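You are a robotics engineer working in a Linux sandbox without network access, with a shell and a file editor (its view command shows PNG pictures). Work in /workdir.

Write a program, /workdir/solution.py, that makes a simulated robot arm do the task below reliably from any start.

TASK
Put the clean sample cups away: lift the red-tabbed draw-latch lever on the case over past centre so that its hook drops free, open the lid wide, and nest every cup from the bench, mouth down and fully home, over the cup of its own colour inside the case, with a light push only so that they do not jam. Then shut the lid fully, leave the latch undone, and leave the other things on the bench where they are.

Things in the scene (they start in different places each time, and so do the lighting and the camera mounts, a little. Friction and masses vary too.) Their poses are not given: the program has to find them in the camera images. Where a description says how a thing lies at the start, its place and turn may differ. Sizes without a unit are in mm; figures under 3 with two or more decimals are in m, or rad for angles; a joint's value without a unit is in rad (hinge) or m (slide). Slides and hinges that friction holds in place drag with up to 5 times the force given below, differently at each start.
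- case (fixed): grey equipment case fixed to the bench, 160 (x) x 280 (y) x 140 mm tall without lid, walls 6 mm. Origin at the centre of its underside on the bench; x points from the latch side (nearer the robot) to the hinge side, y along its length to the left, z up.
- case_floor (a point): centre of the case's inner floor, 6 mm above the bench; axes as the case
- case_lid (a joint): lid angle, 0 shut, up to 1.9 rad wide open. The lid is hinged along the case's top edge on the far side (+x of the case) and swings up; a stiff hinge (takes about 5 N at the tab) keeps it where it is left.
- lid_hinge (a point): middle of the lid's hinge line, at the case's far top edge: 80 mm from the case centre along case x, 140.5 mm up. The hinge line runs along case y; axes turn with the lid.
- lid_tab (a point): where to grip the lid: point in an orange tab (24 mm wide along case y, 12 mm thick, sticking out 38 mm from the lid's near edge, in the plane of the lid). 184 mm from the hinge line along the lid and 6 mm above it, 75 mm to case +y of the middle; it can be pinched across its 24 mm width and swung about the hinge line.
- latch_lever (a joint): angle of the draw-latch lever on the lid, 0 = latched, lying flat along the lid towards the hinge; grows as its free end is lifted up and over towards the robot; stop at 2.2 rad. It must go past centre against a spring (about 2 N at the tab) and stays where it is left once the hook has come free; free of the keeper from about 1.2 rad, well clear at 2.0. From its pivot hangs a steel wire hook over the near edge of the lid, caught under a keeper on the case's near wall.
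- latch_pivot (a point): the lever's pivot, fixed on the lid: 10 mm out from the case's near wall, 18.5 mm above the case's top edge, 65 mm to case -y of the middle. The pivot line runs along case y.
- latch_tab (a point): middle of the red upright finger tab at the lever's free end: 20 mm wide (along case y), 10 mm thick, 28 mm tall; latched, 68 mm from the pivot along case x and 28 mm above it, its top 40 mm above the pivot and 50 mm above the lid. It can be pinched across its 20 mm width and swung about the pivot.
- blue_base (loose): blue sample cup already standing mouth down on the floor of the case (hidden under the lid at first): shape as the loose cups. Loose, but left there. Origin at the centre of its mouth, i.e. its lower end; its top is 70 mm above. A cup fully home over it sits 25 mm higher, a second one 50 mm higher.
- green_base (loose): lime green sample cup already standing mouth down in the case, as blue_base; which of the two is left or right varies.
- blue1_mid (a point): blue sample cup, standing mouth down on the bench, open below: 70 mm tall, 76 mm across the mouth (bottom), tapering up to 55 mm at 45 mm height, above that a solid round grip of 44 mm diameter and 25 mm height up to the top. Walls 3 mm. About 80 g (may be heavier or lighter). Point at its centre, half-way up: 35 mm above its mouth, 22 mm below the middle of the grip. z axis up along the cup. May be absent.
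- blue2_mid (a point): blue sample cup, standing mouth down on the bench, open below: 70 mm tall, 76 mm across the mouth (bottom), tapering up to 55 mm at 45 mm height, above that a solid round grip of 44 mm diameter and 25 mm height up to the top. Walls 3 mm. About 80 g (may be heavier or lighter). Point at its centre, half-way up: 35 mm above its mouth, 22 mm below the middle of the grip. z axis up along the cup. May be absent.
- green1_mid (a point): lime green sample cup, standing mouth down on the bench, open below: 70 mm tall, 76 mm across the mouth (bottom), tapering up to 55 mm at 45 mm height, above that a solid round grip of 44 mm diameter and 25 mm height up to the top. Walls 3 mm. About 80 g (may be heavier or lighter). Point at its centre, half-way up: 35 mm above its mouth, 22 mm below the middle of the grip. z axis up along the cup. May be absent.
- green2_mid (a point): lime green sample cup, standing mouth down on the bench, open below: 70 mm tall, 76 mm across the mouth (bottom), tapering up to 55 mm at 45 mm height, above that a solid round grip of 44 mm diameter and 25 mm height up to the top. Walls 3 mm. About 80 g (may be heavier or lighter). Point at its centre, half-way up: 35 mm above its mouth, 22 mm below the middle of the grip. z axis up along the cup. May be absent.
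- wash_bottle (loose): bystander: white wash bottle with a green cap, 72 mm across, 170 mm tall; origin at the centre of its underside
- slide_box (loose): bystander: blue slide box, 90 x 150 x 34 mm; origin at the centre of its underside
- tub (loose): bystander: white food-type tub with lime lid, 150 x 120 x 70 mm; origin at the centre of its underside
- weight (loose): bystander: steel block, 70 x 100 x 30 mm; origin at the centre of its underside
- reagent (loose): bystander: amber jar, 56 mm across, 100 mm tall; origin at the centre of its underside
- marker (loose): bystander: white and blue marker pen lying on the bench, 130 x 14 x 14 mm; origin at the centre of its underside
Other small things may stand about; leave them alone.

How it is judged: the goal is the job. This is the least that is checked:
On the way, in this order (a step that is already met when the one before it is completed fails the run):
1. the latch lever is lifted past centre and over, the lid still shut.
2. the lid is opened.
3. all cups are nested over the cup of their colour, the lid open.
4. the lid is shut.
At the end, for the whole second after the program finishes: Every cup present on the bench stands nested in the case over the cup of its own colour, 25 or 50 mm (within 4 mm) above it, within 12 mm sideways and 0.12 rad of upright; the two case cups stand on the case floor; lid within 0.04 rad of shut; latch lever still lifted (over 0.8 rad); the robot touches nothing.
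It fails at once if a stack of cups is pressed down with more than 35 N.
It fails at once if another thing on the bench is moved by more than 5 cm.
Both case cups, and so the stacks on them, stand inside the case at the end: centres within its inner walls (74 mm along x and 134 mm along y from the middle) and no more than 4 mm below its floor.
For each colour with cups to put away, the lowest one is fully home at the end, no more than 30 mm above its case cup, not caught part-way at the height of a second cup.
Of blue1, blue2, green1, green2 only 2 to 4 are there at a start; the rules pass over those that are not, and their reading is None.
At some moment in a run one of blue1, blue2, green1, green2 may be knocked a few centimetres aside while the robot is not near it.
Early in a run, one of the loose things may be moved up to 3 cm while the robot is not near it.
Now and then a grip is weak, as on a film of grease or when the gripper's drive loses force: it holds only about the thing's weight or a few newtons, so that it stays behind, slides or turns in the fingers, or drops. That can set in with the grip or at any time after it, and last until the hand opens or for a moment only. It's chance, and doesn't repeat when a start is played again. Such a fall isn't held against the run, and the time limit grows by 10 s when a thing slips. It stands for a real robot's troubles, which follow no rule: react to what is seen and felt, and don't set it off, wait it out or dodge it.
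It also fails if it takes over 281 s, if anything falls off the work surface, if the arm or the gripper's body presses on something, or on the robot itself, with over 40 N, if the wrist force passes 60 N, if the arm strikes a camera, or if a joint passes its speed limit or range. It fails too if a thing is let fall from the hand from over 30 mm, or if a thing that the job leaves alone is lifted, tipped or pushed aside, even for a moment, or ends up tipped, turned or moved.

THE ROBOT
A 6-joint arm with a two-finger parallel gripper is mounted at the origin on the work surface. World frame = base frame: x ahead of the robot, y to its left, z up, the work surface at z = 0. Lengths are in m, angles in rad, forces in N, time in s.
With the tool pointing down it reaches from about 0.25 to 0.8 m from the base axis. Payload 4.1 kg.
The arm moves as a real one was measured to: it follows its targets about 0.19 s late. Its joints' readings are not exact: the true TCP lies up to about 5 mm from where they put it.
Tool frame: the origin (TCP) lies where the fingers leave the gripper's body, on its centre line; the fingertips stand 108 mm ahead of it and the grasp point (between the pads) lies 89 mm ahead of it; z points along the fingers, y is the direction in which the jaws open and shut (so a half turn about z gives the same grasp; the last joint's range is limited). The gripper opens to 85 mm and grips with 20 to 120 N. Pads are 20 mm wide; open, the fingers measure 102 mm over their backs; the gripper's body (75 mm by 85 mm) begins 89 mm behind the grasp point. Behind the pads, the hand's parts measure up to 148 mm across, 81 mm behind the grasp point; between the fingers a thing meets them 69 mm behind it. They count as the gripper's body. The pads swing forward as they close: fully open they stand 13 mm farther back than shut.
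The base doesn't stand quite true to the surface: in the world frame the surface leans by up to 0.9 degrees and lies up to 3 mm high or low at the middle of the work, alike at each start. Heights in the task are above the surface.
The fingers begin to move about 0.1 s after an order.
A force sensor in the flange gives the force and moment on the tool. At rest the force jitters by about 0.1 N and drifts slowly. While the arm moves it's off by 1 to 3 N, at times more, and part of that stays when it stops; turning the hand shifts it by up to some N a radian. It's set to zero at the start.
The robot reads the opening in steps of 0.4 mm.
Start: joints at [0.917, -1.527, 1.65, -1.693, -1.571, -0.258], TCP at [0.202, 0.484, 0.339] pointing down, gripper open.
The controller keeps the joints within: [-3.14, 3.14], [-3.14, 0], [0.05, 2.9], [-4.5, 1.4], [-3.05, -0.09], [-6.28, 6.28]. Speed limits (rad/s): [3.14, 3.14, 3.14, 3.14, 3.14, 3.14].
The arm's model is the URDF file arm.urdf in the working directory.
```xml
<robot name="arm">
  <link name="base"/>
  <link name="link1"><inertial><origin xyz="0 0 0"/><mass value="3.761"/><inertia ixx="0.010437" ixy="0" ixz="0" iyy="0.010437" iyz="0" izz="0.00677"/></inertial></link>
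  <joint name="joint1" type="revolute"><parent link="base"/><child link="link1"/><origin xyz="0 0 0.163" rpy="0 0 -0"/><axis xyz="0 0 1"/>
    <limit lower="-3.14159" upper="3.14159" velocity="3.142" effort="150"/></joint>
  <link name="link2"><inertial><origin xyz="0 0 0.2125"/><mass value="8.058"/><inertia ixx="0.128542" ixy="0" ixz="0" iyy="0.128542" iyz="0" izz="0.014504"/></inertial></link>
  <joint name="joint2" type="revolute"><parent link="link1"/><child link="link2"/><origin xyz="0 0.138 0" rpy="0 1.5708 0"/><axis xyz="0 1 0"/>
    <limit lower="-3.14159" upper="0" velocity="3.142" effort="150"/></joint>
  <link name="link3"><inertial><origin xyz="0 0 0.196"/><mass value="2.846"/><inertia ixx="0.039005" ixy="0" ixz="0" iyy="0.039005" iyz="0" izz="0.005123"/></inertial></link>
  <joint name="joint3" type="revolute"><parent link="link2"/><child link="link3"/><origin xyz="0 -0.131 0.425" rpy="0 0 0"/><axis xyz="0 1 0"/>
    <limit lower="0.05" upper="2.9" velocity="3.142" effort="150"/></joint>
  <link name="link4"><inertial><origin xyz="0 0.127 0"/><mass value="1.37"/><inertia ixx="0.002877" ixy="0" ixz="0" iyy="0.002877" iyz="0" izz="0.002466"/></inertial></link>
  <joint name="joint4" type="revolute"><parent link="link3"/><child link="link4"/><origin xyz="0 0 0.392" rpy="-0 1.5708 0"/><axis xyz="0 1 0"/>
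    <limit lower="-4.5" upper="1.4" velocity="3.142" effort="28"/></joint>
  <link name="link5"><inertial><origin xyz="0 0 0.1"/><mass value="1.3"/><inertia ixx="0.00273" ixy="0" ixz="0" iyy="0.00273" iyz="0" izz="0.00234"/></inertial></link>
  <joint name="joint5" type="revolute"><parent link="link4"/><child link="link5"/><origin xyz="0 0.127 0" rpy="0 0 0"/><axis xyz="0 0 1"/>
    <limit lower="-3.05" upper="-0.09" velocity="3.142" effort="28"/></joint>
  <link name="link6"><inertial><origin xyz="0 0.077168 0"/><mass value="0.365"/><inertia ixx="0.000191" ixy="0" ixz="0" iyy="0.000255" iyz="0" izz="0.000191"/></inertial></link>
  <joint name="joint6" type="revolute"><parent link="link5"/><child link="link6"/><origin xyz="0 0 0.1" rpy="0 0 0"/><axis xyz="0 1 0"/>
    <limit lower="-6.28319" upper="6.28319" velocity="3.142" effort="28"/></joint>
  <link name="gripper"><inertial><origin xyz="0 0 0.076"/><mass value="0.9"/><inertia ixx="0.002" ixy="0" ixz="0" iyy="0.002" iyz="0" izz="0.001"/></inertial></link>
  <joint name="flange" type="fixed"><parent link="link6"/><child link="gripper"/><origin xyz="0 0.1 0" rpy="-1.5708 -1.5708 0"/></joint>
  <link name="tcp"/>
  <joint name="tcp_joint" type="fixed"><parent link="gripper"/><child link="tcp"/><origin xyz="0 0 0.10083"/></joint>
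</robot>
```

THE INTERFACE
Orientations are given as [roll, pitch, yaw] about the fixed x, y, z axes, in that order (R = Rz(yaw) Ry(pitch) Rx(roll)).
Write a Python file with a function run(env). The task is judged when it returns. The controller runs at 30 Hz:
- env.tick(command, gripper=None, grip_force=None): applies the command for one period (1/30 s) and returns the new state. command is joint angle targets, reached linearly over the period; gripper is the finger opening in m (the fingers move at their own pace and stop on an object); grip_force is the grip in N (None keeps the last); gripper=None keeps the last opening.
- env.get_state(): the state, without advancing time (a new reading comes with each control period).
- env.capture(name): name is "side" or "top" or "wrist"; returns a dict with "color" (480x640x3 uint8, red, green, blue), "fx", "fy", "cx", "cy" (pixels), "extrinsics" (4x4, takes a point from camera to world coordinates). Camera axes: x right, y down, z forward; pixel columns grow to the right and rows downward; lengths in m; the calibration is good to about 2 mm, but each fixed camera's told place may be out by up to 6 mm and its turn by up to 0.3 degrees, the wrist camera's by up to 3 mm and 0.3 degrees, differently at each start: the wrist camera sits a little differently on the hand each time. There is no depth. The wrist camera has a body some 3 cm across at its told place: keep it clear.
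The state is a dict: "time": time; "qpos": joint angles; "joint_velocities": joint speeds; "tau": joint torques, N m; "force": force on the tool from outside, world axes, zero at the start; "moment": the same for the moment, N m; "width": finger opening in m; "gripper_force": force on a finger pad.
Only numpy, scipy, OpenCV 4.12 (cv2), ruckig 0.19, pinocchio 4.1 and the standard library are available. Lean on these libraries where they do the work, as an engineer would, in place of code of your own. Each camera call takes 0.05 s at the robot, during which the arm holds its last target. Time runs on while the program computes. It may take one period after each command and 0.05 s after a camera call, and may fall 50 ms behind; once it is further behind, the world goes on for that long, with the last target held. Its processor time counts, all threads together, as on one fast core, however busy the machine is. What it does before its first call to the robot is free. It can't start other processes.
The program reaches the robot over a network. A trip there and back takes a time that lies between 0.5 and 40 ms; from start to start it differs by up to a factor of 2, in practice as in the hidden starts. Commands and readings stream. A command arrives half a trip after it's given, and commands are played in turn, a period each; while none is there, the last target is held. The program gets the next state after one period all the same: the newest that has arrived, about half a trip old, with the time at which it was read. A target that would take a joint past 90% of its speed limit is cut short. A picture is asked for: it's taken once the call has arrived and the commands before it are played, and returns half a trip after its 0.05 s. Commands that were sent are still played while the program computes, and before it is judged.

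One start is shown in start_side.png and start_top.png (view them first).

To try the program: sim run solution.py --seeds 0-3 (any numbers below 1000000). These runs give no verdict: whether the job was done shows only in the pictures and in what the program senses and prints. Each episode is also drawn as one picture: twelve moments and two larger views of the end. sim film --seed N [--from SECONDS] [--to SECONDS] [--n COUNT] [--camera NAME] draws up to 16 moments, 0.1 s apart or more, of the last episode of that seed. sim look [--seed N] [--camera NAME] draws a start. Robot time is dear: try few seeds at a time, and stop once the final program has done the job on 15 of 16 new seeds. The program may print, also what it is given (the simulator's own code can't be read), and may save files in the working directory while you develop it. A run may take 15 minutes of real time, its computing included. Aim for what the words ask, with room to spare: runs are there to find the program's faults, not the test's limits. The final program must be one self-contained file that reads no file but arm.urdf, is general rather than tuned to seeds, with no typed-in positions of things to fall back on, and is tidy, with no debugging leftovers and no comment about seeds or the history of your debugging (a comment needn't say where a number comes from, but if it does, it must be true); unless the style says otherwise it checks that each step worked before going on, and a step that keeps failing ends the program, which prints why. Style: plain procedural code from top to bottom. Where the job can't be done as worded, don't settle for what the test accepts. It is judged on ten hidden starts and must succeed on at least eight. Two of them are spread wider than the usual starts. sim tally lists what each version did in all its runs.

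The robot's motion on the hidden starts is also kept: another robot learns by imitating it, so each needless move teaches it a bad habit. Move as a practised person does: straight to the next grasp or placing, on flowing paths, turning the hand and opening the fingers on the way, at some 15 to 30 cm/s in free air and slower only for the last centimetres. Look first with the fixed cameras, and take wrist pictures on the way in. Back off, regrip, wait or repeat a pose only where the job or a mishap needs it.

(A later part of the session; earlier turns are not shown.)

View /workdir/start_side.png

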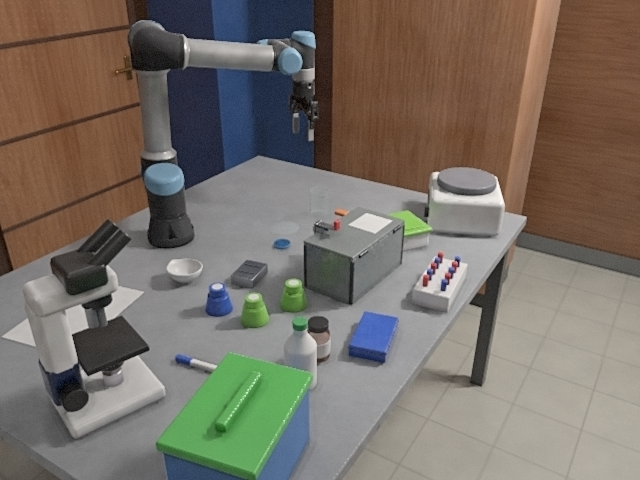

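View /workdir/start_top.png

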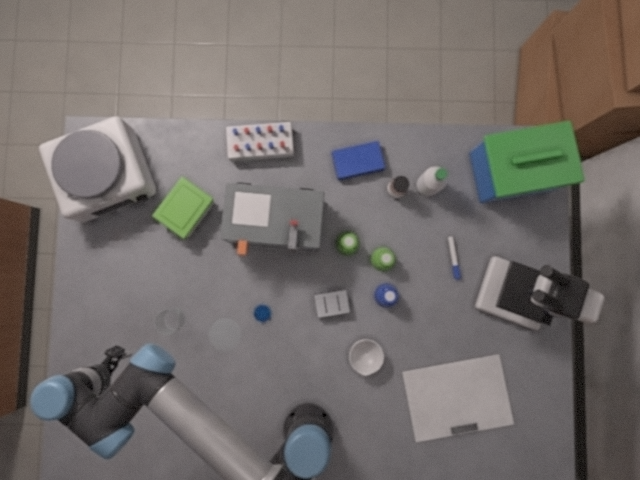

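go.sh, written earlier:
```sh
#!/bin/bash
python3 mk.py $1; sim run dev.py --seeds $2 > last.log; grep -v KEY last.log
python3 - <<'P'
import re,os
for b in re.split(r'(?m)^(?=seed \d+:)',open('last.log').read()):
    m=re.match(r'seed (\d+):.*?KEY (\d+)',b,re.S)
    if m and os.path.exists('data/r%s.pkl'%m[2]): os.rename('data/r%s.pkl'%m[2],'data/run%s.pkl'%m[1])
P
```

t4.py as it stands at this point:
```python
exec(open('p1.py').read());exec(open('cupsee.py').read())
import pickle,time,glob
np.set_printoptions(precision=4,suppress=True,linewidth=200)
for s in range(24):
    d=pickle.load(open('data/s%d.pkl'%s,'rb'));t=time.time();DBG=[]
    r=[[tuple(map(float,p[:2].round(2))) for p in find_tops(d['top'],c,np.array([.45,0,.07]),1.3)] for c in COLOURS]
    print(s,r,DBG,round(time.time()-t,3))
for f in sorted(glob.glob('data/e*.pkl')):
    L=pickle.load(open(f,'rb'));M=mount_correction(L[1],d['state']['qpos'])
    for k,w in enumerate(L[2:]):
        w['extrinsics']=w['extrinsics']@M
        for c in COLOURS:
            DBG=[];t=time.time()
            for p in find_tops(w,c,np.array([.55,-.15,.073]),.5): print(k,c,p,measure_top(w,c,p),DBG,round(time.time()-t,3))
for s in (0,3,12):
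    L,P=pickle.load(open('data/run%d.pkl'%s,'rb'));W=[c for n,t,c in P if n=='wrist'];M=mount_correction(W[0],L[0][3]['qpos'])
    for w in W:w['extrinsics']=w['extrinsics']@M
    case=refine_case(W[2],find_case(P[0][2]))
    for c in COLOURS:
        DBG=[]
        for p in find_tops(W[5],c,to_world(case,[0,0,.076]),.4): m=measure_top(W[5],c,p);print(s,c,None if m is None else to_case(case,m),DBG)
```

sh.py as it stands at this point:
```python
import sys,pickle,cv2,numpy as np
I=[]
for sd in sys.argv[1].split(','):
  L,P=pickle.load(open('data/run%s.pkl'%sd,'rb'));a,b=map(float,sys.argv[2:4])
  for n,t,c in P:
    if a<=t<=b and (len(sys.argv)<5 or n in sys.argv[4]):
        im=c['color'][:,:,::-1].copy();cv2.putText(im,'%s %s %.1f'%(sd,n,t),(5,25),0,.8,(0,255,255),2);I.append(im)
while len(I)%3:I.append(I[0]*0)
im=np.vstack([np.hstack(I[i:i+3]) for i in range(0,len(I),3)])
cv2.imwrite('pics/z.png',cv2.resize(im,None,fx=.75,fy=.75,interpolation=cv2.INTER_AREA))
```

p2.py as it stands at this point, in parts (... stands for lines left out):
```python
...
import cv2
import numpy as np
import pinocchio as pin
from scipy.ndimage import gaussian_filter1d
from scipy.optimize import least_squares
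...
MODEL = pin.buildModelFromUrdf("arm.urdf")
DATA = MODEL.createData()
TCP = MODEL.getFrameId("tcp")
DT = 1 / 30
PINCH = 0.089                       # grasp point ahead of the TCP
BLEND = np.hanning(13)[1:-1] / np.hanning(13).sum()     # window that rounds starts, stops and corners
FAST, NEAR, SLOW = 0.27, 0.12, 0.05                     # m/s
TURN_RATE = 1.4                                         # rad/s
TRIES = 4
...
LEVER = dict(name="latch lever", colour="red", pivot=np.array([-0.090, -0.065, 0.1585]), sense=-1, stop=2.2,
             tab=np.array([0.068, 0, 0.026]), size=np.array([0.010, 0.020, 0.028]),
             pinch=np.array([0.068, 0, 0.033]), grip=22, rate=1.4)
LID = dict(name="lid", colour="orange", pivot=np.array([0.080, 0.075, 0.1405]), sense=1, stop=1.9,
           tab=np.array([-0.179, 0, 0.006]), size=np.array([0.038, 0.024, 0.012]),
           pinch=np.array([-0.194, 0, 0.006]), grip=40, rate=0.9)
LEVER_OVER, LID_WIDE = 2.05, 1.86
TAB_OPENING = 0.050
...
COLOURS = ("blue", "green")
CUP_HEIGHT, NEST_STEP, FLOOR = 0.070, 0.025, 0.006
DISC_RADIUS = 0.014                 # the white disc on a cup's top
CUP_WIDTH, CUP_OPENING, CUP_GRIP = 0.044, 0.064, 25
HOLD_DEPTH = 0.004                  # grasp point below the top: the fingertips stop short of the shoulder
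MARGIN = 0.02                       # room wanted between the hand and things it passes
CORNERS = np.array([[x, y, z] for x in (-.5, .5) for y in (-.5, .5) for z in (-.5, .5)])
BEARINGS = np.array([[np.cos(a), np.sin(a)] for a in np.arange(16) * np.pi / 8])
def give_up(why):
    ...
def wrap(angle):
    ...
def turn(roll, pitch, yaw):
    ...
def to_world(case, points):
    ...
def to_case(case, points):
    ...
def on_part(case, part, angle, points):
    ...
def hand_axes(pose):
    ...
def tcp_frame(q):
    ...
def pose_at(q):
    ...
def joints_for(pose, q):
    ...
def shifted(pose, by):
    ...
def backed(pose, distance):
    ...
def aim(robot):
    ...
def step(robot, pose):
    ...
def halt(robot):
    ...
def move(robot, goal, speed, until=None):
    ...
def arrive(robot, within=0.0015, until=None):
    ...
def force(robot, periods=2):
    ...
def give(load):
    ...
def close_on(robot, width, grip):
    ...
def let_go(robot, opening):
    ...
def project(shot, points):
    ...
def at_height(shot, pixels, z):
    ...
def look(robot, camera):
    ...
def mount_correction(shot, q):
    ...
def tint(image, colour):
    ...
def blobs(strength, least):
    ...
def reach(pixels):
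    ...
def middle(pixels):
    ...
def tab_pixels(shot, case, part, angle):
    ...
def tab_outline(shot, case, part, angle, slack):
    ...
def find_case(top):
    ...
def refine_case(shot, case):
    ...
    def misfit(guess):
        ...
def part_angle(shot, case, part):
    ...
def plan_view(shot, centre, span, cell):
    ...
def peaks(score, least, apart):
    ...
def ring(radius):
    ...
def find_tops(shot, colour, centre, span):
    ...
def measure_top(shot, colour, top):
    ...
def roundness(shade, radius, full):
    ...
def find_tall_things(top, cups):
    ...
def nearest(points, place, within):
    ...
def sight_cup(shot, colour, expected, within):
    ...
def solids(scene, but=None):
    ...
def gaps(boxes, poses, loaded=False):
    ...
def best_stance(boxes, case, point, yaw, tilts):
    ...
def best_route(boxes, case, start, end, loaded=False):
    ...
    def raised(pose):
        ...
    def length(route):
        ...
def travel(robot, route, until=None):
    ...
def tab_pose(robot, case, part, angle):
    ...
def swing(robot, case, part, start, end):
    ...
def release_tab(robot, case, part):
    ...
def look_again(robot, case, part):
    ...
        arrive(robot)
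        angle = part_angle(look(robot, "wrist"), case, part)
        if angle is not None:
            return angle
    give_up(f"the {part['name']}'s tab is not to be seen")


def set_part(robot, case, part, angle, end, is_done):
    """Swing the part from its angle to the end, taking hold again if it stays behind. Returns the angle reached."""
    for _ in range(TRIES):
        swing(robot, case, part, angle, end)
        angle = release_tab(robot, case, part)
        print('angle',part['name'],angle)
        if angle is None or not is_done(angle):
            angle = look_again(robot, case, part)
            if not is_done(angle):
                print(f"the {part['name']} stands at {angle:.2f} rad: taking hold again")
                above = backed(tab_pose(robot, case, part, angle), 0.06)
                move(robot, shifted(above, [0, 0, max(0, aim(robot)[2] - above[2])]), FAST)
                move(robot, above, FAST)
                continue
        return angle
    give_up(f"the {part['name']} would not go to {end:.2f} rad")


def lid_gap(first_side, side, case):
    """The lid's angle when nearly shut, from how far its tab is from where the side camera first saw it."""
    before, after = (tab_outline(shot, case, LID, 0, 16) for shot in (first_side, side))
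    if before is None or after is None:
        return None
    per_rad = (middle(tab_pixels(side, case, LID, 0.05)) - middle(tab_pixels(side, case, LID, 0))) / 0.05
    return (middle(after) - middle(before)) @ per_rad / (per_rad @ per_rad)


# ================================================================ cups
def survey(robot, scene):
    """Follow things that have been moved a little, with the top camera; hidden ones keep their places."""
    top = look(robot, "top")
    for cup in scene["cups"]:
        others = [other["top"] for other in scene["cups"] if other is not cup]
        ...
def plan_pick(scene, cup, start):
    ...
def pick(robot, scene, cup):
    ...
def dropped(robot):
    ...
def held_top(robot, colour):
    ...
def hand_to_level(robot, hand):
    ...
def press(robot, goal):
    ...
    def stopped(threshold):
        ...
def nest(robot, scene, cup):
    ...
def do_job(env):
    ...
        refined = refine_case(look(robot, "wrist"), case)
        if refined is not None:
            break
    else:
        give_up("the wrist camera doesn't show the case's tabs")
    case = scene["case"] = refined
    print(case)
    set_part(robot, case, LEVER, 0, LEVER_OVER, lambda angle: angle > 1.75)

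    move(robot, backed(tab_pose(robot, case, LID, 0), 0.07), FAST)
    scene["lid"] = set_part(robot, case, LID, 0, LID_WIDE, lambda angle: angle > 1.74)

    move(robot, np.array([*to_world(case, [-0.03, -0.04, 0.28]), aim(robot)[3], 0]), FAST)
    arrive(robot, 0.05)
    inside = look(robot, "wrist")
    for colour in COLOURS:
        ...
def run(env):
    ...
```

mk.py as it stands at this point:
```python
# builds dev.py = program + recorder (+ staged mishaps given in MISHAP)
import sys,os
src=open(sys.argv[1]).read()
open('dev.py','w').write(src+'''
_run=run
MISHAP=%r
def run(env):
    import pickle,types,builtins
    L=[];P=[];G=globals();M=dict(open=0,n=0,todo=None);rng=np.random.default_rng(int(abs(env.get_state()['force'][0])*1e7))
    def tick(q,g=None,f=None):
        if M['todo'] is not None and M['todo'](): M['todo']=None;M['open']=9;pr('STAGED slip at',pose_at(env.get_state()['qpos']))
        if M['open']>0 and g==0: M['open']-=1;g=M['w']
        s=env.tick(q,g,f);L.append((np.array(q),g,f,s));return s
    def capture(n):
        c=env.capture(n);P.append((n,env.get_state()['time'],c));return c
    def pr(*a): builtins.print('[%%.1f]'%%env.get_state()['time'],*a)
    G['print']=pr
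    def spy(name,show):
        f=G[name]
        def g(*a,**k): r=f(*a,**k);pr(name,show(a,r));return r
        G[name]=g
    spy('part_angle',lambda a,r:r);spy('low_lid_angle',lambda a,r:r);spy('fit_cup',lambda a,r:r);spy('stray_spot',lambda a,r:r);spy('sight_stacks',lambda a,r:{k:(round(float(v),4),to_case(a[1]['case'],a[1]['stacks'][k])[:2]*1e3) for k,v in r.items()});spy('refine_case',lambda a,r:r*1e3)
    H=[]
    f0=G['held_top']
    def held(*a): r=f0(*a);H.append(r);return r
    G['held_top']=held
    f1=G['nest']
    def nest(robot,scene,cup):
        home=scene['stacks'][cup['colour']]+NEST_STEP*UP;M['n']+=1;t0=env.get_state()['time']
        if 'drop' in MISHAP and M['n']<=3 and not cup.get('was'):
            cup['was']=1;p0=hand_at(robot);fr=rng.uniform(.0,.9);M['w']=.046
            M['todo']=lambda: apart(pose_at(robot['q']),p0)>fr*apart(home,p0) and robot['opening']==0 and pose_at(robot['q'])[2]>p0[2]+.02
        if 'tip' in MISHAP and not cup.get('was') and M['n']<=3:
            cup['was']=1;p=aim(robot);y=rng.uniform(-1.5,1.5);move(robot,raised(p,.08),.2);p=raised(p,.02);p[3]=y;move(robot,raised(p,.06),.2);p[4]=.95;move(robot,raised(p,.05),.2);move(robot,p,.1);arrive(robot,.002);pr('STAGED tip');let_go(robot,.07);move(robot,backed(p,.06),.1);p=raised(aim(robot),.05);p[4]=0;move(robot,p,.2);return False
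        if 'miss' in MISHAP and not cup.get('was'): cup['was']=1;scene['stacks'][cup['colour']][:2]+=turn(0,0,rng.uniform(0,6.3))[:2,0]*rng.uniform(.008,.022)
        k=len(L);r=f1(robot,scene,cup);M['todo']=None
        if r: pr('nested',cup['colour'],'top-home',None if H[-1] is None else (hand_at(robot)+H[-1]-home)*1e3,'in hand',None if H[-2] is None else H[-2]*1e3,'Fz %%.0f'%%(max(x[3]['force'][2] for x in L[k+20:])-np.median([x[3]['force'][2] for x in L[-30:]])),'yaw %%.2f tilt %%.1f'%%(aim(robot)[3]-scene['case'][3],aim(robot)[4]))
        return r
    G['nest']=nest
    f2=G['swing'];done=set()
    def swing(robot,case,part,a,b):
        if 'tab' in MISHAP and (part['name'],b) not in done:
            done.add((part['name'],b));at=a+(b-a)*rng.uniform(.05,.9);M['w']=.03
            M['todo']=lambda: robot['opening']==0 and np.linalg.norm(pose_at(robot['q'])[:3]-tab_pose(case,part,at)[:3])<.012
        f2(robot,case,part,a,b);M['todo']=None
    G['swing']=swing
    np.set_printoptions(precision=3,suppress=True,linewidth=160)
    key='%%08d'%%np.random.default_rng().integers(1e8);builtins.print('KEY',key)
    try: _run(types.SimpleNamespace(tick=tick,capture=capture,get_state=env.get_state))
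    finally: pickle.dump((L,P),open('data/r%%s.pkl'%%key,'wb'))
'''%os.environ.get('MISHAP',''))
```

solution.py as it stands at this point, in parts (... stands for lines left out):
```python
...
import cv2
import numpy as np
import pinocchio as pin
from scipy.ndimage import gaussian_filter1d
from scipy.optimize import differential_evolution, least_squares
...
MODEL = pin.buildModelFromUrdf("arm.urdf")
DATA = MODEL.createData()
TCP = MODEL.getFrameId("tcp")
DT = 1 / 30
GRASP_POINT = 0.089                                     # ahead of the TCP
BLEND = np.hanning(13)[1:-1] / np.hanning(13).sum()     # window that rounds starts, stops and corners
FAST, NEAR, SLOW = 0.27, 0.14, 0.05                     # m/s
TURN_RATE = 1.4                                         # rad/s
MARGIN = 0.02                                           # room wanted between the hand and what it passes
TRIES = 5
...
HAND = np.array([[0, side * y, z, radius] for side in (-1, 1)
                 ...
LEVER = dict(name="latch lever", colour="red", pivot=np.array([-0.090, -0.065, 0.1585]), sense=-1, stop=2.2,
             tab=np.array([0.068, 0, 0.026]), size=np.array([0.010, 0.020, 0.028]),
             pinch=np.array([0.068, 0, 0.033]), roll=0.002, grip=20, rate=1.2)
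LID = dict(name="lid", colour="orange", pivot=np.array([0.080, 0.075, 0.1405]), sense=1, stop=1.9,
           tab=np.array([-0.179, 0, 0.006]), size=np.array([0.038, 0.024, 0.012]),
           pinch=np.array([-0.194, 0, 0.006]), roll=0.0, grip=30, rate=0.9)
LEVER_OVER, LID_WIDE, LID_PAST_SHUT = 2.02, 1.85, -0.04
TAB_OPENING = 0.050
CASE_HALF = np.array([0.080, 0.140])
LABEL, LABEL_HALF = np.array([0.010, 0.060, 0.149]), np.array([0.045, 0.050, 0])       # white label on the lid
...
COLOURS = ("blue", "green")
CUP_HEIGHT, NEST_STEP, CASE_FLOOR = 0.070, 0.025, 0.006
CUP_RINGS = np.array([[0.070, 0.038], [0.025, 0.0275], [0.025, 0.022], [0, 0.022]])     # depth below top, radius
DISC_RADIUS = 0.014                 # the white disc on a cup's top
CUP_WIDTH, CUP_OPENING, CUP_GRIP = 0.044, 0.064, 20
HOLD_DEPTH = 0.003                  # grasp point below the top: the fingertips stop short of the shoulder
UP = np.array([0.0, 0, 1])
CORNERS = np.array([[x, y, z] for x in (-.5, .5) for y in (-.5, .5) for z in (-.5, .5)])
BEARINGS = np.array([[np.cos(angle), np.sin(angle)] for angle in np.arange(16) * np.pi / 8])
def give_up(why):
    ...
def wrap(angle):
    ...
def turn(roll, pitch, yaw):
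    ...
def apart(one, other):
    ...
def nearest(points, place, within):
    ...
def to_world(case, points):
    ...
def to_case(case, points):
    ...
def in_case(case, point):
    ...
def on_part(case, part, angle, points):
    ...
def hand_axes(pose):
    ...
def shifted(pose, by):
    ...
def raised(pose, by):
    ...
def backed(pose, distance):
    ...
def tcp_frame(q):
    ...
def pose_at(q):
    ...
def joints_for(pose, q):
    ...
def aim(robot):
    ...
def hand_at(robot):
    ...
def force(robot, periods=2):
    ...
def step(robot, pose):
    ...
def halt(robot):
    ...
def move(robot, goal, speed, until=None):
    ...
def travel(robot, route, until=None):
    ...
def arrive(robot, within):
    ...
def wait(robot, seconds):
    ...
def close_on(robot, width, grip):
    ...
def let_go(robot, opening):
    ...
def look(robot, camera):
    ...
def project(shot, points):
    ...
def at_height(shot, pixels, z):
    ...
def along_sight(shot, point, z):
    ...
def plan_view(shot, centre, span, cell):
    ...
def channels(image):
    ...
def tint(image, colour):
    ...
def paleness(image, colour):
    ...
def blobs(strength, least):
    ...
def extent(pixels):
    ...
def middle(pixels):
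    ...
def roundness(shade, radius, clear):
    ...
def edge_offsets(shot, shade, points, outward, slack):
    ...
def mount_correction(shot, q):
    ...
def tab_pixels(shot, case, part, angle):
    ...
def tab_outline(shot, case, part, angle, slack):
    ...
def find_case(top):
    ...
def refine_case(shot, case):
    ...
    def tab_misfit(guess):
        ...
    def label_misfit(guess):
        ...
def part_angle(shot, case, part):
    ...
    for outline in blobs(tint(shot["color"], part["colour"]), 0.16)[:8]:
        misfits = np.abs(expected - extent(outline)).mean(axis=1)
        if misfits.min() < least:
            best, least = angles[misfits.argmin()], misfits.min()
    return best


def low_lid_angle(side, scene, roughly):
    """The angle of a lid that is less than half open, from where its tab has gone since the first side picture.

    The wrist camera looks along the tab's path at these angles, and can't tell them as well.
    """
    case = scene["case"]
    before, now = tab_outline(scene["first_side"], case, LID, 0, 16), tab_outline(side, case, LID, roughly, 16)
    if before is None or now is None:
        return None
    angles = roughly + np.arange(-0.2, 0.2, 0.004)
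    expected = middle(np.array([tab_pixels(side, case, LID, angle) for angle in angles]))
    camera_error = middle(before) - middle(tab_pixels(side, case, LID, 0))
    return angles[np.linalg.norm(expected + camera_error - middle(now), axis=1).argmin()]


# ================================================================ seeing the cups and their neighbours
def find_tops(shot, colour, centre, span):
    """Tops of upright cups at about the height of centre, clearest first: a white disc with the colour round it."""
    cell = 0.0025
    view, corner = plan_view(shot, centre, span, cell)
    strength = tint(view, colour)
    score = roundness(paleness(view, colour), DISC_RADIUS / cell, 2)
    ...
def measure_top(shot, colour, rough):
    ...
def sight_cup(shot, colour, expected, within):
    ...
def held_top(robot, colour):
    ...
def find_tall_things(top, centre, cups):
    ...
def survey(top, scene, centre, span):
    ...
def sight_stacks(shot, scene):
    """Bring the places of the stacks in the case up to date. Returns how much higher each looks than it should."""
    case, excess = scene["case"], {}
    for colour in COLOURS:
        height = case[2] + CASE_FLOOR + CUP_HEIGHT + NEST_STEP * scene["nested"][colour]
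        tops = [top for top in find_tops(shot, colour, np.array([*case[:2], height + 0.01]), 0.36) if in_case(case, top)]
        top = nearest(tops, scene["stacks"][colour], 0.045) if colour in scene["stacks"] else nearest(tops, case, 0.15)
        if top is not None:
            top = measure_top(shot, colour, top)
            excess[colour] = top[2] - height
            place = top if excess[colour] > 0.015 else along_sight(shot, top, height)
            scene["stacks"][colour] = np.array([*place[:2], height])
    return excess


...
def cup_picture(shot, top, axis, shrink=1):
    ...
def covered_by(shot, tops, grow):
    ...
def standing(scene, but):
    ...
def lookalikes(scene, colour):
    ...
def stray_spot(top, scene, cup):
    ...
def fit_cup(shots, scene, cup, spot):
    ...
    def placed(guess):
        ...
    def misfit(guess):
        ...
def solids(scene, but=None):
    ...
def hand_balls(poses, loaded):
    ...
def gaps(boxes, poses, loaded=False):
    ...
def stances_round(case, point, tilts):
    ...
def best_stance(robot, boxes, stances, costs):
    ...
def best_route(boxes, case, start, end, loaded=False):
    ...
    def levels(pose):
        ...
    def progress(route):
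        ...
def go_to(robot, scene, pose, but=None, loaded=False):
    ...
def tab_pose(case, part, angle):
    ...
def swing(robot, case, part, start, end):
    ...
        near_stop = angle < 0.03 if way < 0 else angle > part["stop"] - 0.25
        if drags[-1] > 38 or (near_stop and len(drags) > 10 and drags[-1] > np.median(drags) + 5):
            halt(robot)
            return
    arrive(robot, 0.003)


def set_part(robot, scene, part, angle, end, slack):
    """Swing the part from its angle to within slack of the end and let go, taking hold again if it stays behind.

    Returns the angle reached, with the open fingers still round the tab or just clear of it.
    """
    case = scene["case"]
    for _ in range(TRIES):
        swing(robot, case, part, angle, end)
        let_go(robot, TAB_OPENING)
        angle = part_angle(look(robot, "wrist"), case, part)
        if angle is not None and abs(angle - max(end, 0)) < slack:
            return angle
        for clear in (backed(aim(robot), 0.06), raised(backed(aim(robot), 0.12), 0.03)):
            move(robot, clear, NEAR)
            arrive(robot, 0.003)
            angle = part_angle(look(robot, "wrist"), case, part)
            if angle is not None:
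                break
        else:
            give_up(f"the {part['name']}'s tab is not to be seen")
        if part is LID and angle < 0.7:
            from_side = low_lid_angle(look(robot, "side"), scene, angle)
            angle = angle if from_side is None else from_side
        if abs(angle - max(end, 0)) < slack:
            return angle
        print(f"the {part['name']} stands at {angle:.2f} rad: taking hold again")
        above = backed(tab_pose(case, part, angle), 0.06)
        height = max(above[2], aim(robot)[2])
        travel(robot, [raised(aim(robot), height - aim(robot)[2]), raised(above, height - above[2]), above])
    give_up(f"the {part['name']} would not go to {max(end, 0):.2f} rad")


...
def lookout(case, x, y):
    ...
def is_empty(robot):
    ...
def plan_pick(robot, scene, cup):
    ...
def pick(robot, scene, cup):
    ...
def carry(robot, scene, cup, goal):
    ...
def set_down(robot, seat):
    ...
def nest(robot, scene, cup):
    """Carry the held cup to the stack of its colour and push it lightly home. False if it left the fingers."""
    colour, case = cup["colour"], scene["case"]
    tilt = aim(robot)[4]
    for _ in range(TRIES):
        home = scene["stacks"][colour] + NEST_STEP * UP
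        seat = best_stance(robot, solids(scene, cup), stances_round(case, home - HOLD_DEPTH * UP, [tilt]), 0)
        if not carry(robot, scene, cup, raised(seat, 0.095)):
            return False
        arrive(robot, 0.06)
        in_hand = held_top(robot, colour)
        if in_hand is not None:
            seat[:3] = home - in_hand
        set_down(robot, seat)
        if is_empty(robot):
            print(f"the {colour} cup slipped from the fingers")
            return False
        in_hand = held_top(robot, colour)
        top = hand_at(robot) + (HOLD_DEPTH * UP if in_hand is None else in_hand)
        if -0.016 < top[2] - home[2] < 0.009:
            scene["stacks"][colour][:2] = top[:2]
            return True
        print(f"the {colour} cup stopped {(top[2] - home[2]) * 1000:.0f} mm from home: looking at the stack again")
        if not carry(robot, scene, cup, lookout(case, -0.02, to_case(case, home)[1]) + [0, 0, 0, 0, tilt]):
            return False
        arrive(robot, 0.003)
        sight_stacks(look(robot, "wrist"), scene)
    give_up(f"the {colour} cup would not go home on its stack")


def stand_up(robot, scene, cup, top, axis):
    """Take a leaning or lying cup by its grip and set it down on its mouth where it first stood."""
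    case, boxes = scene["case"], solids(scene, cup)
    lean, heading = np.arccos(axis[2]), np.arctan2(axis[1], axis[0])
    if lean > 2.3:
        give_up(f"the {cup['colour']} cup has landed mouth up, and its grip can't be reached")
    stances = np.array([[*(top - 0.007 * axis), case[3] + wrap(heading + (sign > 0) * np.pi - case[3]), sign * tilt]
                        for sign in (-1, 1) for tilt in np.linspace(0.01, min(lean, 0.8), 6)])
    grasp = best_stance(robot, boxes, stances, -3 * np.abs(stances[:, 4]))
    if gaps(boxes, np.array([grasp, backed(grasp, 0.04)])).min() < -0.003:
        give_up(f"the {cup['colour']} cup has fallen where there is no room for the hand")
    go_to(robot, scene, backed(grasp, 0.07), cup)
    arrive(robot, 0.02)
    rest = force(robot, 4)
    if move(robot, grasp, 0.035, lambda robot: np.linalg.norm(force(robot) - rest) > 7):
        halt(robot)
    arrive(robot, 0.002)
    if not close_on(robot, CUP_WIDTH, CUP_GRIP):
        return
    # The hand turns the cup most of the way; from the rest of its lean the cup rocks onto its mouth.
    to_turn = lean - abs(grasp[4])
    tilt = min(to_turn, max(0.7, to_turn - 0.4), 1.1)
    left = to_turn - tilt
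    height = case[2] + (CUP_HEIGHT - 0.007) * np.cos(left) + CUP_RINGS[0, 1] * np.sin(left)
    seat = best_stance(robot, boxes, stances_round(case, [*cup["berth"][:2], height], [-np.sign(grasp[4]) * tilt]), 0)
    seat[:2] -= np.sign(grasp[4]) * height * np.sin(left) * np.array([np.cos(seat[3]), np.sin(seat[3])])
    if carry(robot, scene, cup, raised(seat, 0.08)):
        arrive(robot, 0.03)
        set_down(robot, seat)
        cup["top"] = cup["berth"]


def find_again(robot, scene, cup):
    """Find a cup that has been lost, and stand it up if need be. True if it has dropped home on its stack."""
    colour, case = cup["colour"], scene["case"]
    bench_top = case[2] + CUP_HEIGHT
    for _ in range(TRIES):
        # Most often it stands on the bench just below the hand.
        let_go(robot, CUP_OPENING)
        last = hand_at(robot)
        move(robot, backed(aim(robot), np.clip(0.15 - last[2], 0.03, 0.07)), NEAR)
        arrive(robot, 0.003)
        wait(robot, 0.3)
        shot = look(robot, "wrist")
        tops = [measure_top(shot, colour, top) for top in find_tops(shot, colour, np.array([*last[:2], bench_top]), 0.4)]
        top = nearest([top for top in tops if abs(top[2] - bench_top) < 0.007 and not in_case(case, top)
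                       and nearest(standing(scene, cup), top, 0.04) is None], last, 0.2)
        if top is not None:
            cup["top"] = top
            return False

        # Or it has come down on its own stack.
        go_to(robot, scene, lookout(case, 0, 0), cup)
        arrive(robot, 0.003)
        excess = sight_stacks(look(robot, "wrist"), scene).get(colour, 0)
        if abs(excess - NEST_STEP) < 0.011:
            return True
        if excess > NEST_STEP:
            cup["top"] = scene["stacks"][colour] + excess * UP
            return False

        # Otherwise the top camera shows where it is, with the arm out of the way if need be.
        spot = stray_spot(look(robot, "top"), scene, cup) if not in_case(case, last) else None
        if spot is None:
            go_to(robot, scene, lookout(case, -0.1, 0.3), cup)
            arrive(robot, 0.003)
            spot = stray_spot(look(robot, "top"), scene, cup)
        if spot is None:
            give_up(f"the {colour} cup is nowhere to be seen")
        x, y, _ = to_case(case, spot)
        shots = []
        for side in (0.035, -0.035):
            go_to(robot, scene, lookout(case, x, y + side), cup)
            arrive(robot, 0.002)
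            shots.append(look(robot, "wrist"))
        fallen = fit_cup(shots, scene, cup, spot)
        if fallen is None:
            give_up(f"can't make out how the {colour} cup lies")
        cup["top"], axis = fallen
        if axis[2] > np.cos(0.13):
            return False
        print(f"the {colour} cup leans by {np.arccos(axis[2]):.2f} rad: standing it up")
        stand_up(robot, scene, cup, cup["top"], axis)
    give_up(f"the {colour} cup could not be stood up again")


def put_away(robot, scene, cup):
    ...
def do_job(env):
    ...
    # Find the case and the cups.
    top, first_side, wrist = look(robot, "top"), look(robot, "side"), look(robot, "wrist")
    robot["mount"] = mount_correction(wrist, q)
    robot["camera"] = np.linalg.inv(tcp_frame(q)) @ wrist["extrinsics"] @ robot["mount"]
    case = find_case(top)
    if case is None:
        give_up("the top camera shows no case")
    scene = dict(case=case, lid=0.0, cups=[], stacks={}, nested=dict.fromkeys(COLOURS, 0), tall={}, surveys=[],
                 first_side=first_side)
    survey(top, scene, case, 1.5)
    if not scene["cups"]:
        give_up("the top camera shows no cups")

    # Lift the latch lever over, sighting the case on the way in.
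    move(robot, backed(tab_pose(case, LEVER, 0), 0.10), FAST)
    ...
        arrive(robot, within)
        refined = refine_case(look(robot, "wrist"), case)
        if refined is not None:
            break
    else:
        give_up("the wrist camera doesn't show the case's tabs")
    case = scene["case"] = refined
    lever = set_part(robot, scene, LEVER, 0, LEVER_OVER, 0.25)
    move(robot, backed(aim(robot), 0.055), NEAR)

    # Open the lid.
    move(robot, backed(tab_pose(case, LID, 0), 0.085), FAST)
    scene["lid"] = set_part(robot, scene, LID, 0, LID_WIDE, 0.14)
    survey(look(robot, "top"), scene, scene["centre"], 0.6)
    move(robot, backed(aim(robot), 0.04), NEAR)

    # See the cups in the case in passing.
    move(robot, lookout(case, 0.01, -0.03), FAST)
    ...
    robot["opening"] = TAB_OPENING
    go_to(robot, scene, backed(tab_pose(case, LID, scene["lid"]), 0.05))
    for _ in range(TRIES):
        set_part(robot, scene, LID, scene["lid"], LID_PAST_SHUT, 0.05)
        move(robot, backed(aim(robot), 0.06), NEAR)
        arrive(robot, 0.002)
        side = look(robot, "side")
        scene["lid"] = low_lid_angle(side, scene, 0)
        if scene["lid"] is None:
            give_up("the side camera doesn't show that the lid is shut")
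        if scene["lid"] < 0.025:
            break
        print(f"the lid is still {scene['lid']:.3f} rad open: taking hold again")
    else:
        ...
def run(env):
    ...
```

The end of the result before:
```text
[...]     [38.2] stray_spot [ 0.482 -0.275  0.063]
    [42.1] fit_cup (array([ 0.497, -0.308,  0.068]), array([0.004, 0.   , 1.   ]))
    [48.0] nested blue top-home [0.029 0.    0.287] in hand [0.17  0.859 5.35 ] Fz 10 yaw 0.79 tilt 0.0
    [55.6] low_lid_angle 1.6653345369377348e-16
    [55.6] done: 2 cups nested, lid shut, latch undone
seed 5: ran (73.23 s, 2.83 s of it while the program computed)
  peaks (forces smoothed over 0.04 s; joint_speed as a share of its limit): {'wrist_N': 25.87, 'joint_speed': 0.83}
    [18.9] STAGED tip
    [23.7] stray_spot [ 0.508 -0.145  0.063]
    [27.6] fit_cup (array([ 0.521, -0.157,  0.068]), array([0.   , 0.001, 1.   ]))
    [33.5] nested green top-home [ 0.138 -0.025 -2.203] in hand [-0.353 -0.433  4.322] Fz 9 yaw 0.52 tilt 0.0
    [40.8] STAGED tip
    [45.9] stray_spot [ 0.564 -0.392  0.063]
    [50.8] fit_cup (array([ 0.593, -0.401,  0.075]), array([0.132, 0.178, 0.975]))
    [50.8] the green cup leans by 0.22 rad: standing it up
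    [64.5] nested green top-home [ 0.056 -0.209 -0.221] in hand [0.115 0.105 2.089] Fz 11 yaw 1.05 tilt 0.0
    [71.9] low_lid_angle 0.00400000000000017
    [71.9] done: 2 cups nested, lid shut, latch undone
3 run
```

```bash
cd /workdir; python3 - <<'E'
import pickle,cv2,numpy as np
exec(open('solution.py').read())
R=[]
for s in (42,26):
    L,P=pickle.load(open('data/run%d.pkl'%s,'rb'));S=[c['color'][130:250,280:420] for n,t,c in P if n=='side'][:2]
    T=[np.dstack([np.clip(tint(x,'orange')*400,0,255).astype(np.uint8)]*3) for x in S]
    R.append(np.hstack([cv2.resize(x[:,:,::-1],None,fx=3,fy=3,interpolation=cv2.INTER_CUBIC) for x in S+T]))
cv2.imwrite('pics/z.png',np.vstack(R))
E
```

View /workdir/pics/z.png

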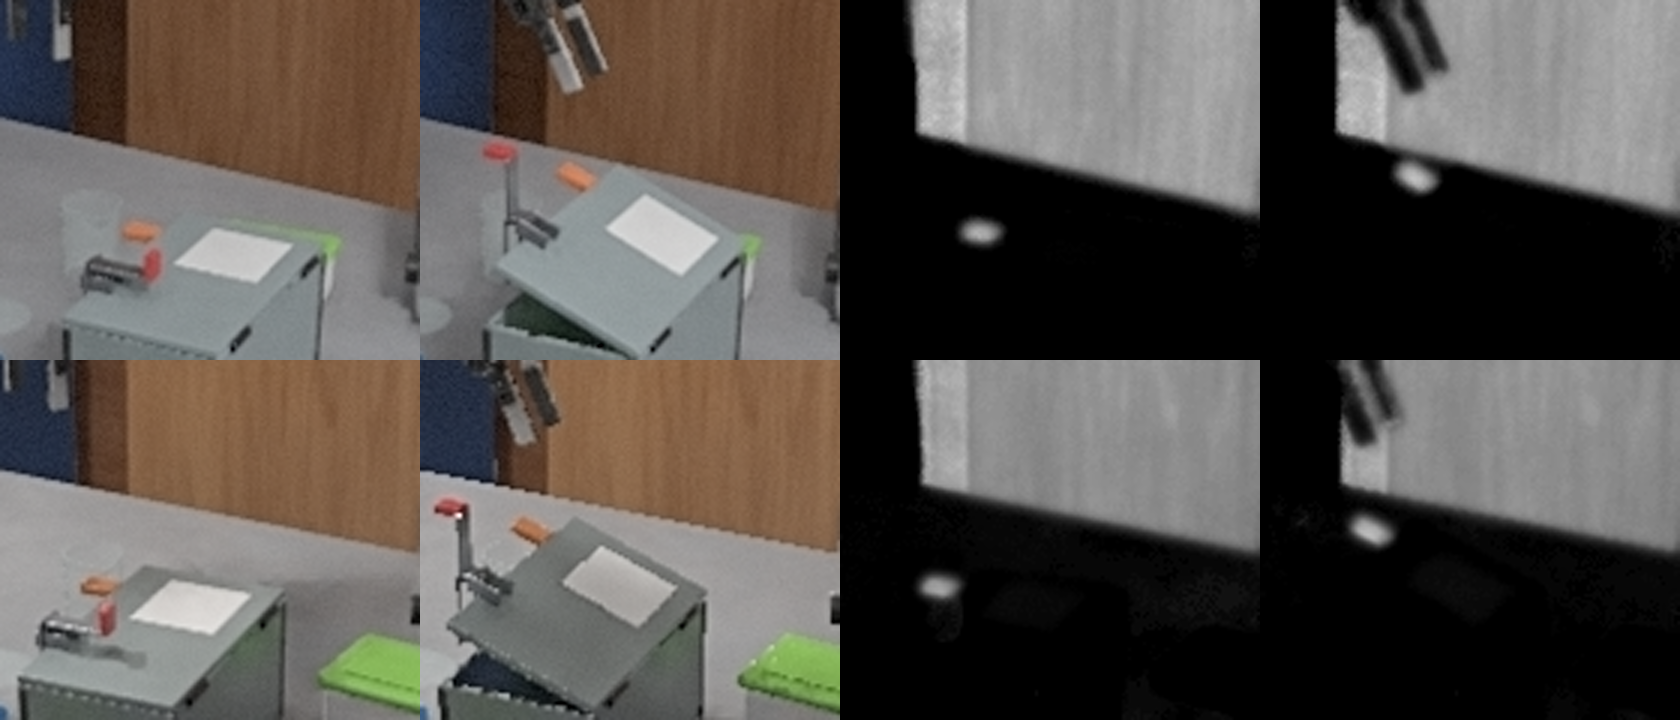

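```bash
cd /workdir; python3 - <<'E'
s=open('solution.py').read()
def rep(a,b):
    global s
    assert s.count(a)>=1,a
    s=s.replace(a,b)
a=s.index('def low_lid_angle');b=s.index('# ================================================================ seeing the cups')
s=s[:a]+'''def lid_gap(first_side, side, case):
    """The nearly shut lid's angle, from how far its tab is from where the side camera first saw it."""
    before, after = (tab_outline(shot, case, LID, 0, 16) for shot in (first_side, side))
    if before is None or after is None:
        return None
    per_rad = (middle(tab_pixels(side, case, LID, 0.05)) - middle(tab_pixels(side, case, LID, 0))) / 0.05
    return (middle(after) - middle(before)) @ per_rad / (per_rad @ per_rad)


'''+s[b:]
a=s.index('        for clear in (backed(');b=s.index('        if abs(angle - max(end, 0)) < slack:\n            return angle\n        print')
s=s[:a]+'''        # From straight behind, the camera looks along the tab's path; from one side it can tell the angle.
        move(robot, backed(aim(robot), 0.07), NEAR)
        for aside in ([-0.03, 0.06, 0], [0, -0.03, 0.08]):
            move(robot, shifted(aim(robot), turn(0, 0, case[3]) @ aside), NEAR)
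            arrive(robot, 0.003)
            angle = part_angle(look(robot, "wrist"), case, part)
            if angle is not None:
                break
        else:
            give_up(f"the {part['name']}'s tab is not to be seen")
'''+s[b:]
rep("def set_part(robot, scene,","def set_part(robot, case,");rep("set_part(robot, scene, L","set_part(robot, case, L")
rep('''    """
    case = scene["case"]
    for _ in range(TRIES):
        swing(''','''    """
    for _ in range(TRIES):
        swing(''')
rep(''', surveys=[],
                 first_side=first_side)''',''', surveys=[])''')
rep("low_lid_angle(side, scene, 0)","lid_gap(first_side, side, case)")
rep('''            place = top if excess[colour] > 0.015 else along_sight(shot, top, height)
            scene["stacks"][colour] = np.array([*place[:2], height])
''','''            scene["stacks"][colour] = along_sight(shot, top, height)
''')
a=s.index('        # Or it has come down on its own stack.');b=s.index('        x, y, _ = to_case(case, spot)')
s=s[:a]+'''        # Otherwise see whether its stack has grown, and whether the top camera shows it anywhere else.
        over_stack = apart(last, scene["stacks"][colour]) < 0.02
        go_to(robot, scene, lookout(case, 0, 0), cup)
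        arrive(robot, 0.003)
        shot = look(robot, "wrist")
        excess = sight_stacks(shot, scene).get(colour, 0)
        grown = excess > NEST_STEP / 2
        spot = None if grown or in_case(case, last) else stray_spot(look(robot, "top"), scene, cup)
        if spot is None and not (grown and over_stack):
            go_to(robot, scene, lookout(case, -0.1, 0.3), cup)          # the arm out of the top camera's way
            arrive(robot, 0.003)
            spot = stray_spot(look(robot, "top"), scene, cup)
        if grown and (spot is None or apart(spot, scene["stacks"][colour]) < 0.04):
            is_home = excess < 1.5 * NEST_STEP
            height = scene["stacks"][colour][2] + (NEST_STEP if is_home else excess)
            cup["top"] = along_sight(shot, scene["stacks"][colour], height)
            scene["stacks"][colour][:2] = cup["top"][:2]
            return is_home
        if spot is None:
            give_up(f"the {colour} cup is nowhere to be seen")

        # Two wrist pictures tell how it lies.
'''+s[b:]
rep("tilt = min(to_turn, max(0.7, to_turn - 0.4), 1.1)","tilt = min(to_turn, max(0.6, to_turn - 0.5), 1.1)")
open('solution.py','w').write(s)
m=open('mk.py').read()
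m=m.replace("spy('low_lid_angle'","spy('lid_gap'")
a=m.index("            cup['was']=1;p=aim(robot);y=");b=m.index("        if 'miss' in")
m=m[:a]+"""            cup['was']=1;c=scene['case'];p=np.array([*to_world(c,[rng.uniform(-.06,.0),-.14-rng.uniform(.018,.034),.26]),c[3],0]);carry(robot,scene,cup,p);arrive(robot,.002);pr('STAGED tip');let_go(robot,.06);return False
        if 'late' in MISHAP and not cup.get('was'):
            cup['was']=1;M['w']=.046;z=home[2]+rng.uniform(.03,.12);M['todo']=lambda: apart(pose_at(robot['q']),home)<rng.uniform(.005,.02) and pose_at(robot['q'])[2]<z
"""+m[b:]
m=m.replace("int(abs(env.get_state()['force'][0])*1e7)","")
open('mk.py','w').write(m)
E
MISHAP=tab,late ./go.sh solution.py 42,45 | grep -v -E "drawn|printed|refine"; MISHAP=tip ./go.sh solution.py 0,1,5,8 | grep -v -E "drawn|printed|part_angle|refine|sight"
```

```text
seed 42: ran (74.88 s, 0.12 s of it while the program computed)
  peaks (forces smoothed over 0.04 s; joint_speed as a share of its limit): {'wrist_N': 31.21, 'joint_speed': 0.44}
    [5.2] STAGED slip at [0.498 0.134 0.24  0.079 0.186]
    [5.8] the latch lever's tab slipped from the fingers
    [6.2] part_angle 1.22
    [7.8] part_angle 1.22
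    [7.8] the latch lever stands at 1.22 rad: taking hold again
    [11.2] part_angle 2.02
    [14.8] STAGED slip at [0.496 0.275 0.256 0.079 0.479]
    [15.3] the lid's tab slipped from the fingers
    [15.8] part_angle 0.7000000000000001
    [17.4] part_angle None
    [18.5] part_angle 0.68
    [18.5] the lid stands at 0.68 rad: taking hold again
    [23.0] part_angle 1.86
    [24.3] sight_stacks {'blue': (-0.0039, array([ -9.238, -61.159])), 'green': (-0.0063, array([-9.946, 68.079]))}
    [29.5] STAGED slip at [0.564 0.267 0.22  0.856 0.   ]
    [30.0] the green cup slipped from the fingers
    [32.6] sight_stacks {'blue': (-0.0019, array([ -9.424, -61.235])), 'green': (0.0231, array([-11.846,  71.163]))}
    [39.2] STAGED slip at [ 0.565  0.272  0.188  0.078 -0.   ]
    [39.7] the green cup slipped from the fingers
    [42.2] sight_stacks {'blue': (-0.0025, array([ -9.413, -61.314])), 'green': (0.0256, array([-10.295,  65.137]))}
    [48.7] STAGED slip at [0.575 0.136 0.225 0.587 0.001]
    [49.3] the blue cup slipped from the fingers
    [51.8] sight_stacks {'blue': (0.0273, array([-11.08 , -67.064])), 'green': (0.0, array([-6.878, 61.855]))}
    [58.9] STAGED slip at [0.576 0.129 0.235 0.603 0.   ]
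    [59.5] the blue cup slipped from the fingers
    [61.9] sight_stacks {'blue': (0.024, array([-10.161, -63.044])), 'green': (0.0004, array([-6.904, 61.813]))}
    [65.2] STAGED slip at [0.624 0.285 0.337 0.079 0.485]
    [65.8] the lid's tab slipped from the fingers
    [66.3] part_angle 1.26
    [67.8] part_angle 1.26
    [67.8] the lid stands at 1.26 rad: taking hold again
    [72.5] part_angle 0.0
    [73.5] lid_gap 0.0022964488067221526
    [73.5] done: 4 cups nested, lid shut, latch undone
seed 45: ran (53.39 s, 0.16 s of it while the program computed)
  peaks (forces smoothed over 0.04 s; joint_speed as a share of its limit): {'wrist_N': 29.22, 'joint_speed': 0.47}
    [5.6] STAGED slip at [ 0.527 -0.008  0.238  0.121  0.115]
    [6.1] the latch lever's tab slipped from the fingers
    [6.6] part_angle 1.1
    [8.1] part_angle 1.1
    [8.1] the latch lever stands at 1.10 rad: taking hold again
    [11.7] part_angle 2.02
    [14.4] STAGED slip at [0.473 0.127 0.15  0.122 0.459]
    [15.0] the lid's tab slipped from the fingers
    [15.5] part_angle 0.0
    [17.0] part_angle 0.0
    [17.0] the lid stands at 0.00 rad: taking hold again
    [22.0] part_angle 1.84
    [23.3] sight_stacks {'blue': (-0.0012, array([-1.824, 64.918])), 'green': (-0.0037, array([ -3.927, -59.33 ]))}
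    [28.2] STAGED slip at [ 0.593 -0.001  0.226  0.881  0.   ]
    [28.7] the green cup slipped from the fingers
    [31.3] sight_stacks {'blue': (-0.0003, array([-1.697, 64.785])), 'green': (0.0216, array([ -3.459, -65.394]))}
    [37.4] STAGED slip at [ 0.587  0.13   0.181  0.907 -0.   ]
    [38.0] the blue cup slipped from the fingers
    [40.5] sight_stacks {'blue': (0.0302, array([-3.285, 63.788])), 'green': (-0.0038, array([ -0.632, -59.867]))}
    [43.7] STAGED slip at [0.674 0.152 0.338 0.122 0.463]
    [44.2] the lid's tab slipped from the fingers
    [44.7] part_angle 1.48
    [46.2] part_angle 1.48
    [46.2] the lid stands at 1.48 rad: taking hold again
    [51.0] part_angle 0.0
    [52.0] lid_gap -0.0035414988550016113
    [52.0] done: 2 cups nested, lid shut, latch undone
2 run
seed 0: ran (83.77 s, 3.72 s of it while the program computed)
  peaks (forces smoothed over 0.04 s; joint_speed as a share of its limit): {'wrist_N': 22.27, 'joint_speed': 0.84}
    [17.7] STAGED tip
    [20.1] stray_spot [0.521 0.047 0.063]
    [23.9] fit_cup (array([0.508, 0.016, 0.16 ]), array([-0.054, -0.268,  0.962]))
    [23.9] the blue cup leans by 0.28 rad: standing it up
    [36.6] nested blue top-home [0.115 0.133 1.123] in hand [-1.041 -0.294  1.401] Fz 13 yaw 0.79 tilt 0.0
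    [42.7] STAGED tip
    [45.2] stray_spot [ 0.578 -0.1    0.063]
    [49.3] fit_cup (array([ 0.569, -0.067,  0.021]), array([-0.357,  0.908, -0.218]))
    [49.3] the green cup leans by 1.79 rad: standing it up
    [65.4] nested green top-home [ 0.083  0.189 -0.856] in hand [1.813 1.013 0.934] Fz 8 yaw -2.36 tilt -0.0
    [74.2] nested green top-home [ 0.208  0.087 -1.462] in hand [-0.591 -0.167  2.436] Fz 10 yaw -2.62 tilt -0.0
    [82.4] lid_gap 0.00019167084173127668
    [82.4] done: 3 cups nested, lid shut, latch undone
seed 1: ran (26.07 s, 1.87 s of it while the program computed)
  peaks (forces smoothed over 0.04 s; joint_speed as a share of its limit): {'wrist_N': 16.22, 'joint_speed': 0.28}
    [18.1] STAGED tip
    [20.6] stray_spot [ 0.599 -0.22   0.063]
    [24.8] fit_cup (array([ 0.631, -0.2  ,  0.024]), array([ 0.394,  0.899, -0.193]))
    [24.8] the green cup leans by 1.76 rad: standing it up
    [24.8] stopped: the green cup has fallen where there is no room for the hand
seed 5: ran (75.09 s, 3.98 s of it while the program computed)
  peaks (forces smoothed over 0.04 s; joint_speed as a share of its limit): {'wrist_N': 26.73, 'joint_speed': 0.88}
    [18.8] STAGED tip
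    [21.2] stray_spot [0.555 0.017 0.063]
    [24.9] fit_cup (array([ 0.539, -0.008,  0.161]), array([-0.042, -0.22 ,  0.975]))
    [24.9] the green cup leans by 0.23 rad: standing it up
    [38.2] nested green top-home [-0.041 -0.144 -2.045] in hand [ 0.374 -0.063  2.673] Fz 10 yaw 0.52 tilt 0.0
    [44.7] STAGED tip
    [47.3] stray_spot [ 0.604 -0.153  0.063]
    [51.9] fit_cup (array([ 0.579, -0.142,  0.02 ]), array([-0.908,  0.356, -0.22 ]))
    [51.9] the green cup leans by 1.79 rad: standing it up
    [66.3] nested green top-home [ 0.04  -0.081 -0.277] in hand [-2.76  -1.305  1.926] Fz 8 yaw 0.52 tilt 0.0
    [73.7] lid_gap 0.003973826850692693
    [73.7] done: 2 cups nested, lid shut, latch undone
seed 8: ran (105.2 s, 9.88 s of it while the program computed)
  peaks (forces smoothed over 0.04 s; joint_speed as a share of its limit): {'wrist_N': 16.23, 'joint_speed': 0.77}
    [18.4] STAGED tip
    [20.9] stray_spot [ 0.474 -0.045  0.064]
    [25.1] fit_cup (array([ 0.454, -0.072,  0.028]), array([-0.67 , -0.731, -0.131]))
    [25.1] the blue cup leans by 1.70 rad: standing it up
    [36.7] stray_spot [ 0.608 -0.1    0.064]
    [41.3] fit_cup (array([ 0.631, -0.108,  0.069]), array([ 0.   , -0.003,  1.   ]))
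    [47.8] nested blue top-home [0.106 0.016 0.977] in hand [0.062 0.248 4.98 ] Fz 12 yaw 0.79 tilt 0.0
    [54.8] STAGED tip
    [57.4] stray_spot [0.44  0.064 0.064]
    [61.0] fit_cup (array([0.438, 0.08 , 0.178]), array([0.068, 0.174, 0.982]))
    [61.0] the green cup leans by 0.19 rad: standing it up
    [67.6] stray_spot [0.44  0.065 0.064]
    [71.4] fit_cup (array([0.438, 0.08 , 0.177]), array([0.061, 0.165, 0.984]))
    [71.4] the green cup leans by 0.18 rad: standing it up
    [78.0] stray_spot [0.44  0.064 0.064]
    [81.0] fit_cup (array([0.438, 0.08 , 0.176]), array([0.068, 0.17 , 0.983]))
    [81.0] the green cup leans by 0.18 rad: standing it up
    [87.6] stray_spot [0.44  0.064 0.064]
    [90.6] fit_cup (array([0.438, 0.08 , 0.176]), array([0.073, 0.169, 0.983]))
    [90.6] the green cup leans by 0.19 rad: standing it up
    [97.2] stray_spot [0.44  0.065 0.064]
    [100.1] fit_cup (array([0.438, 0.08 , 0.175]), array([0.066, 0.171, 0.983]))
    [100.1] the green cup leans by 0.18 rad: standing it up
    [103.9] stopped: the green cup could not be stood up again
4 run
```

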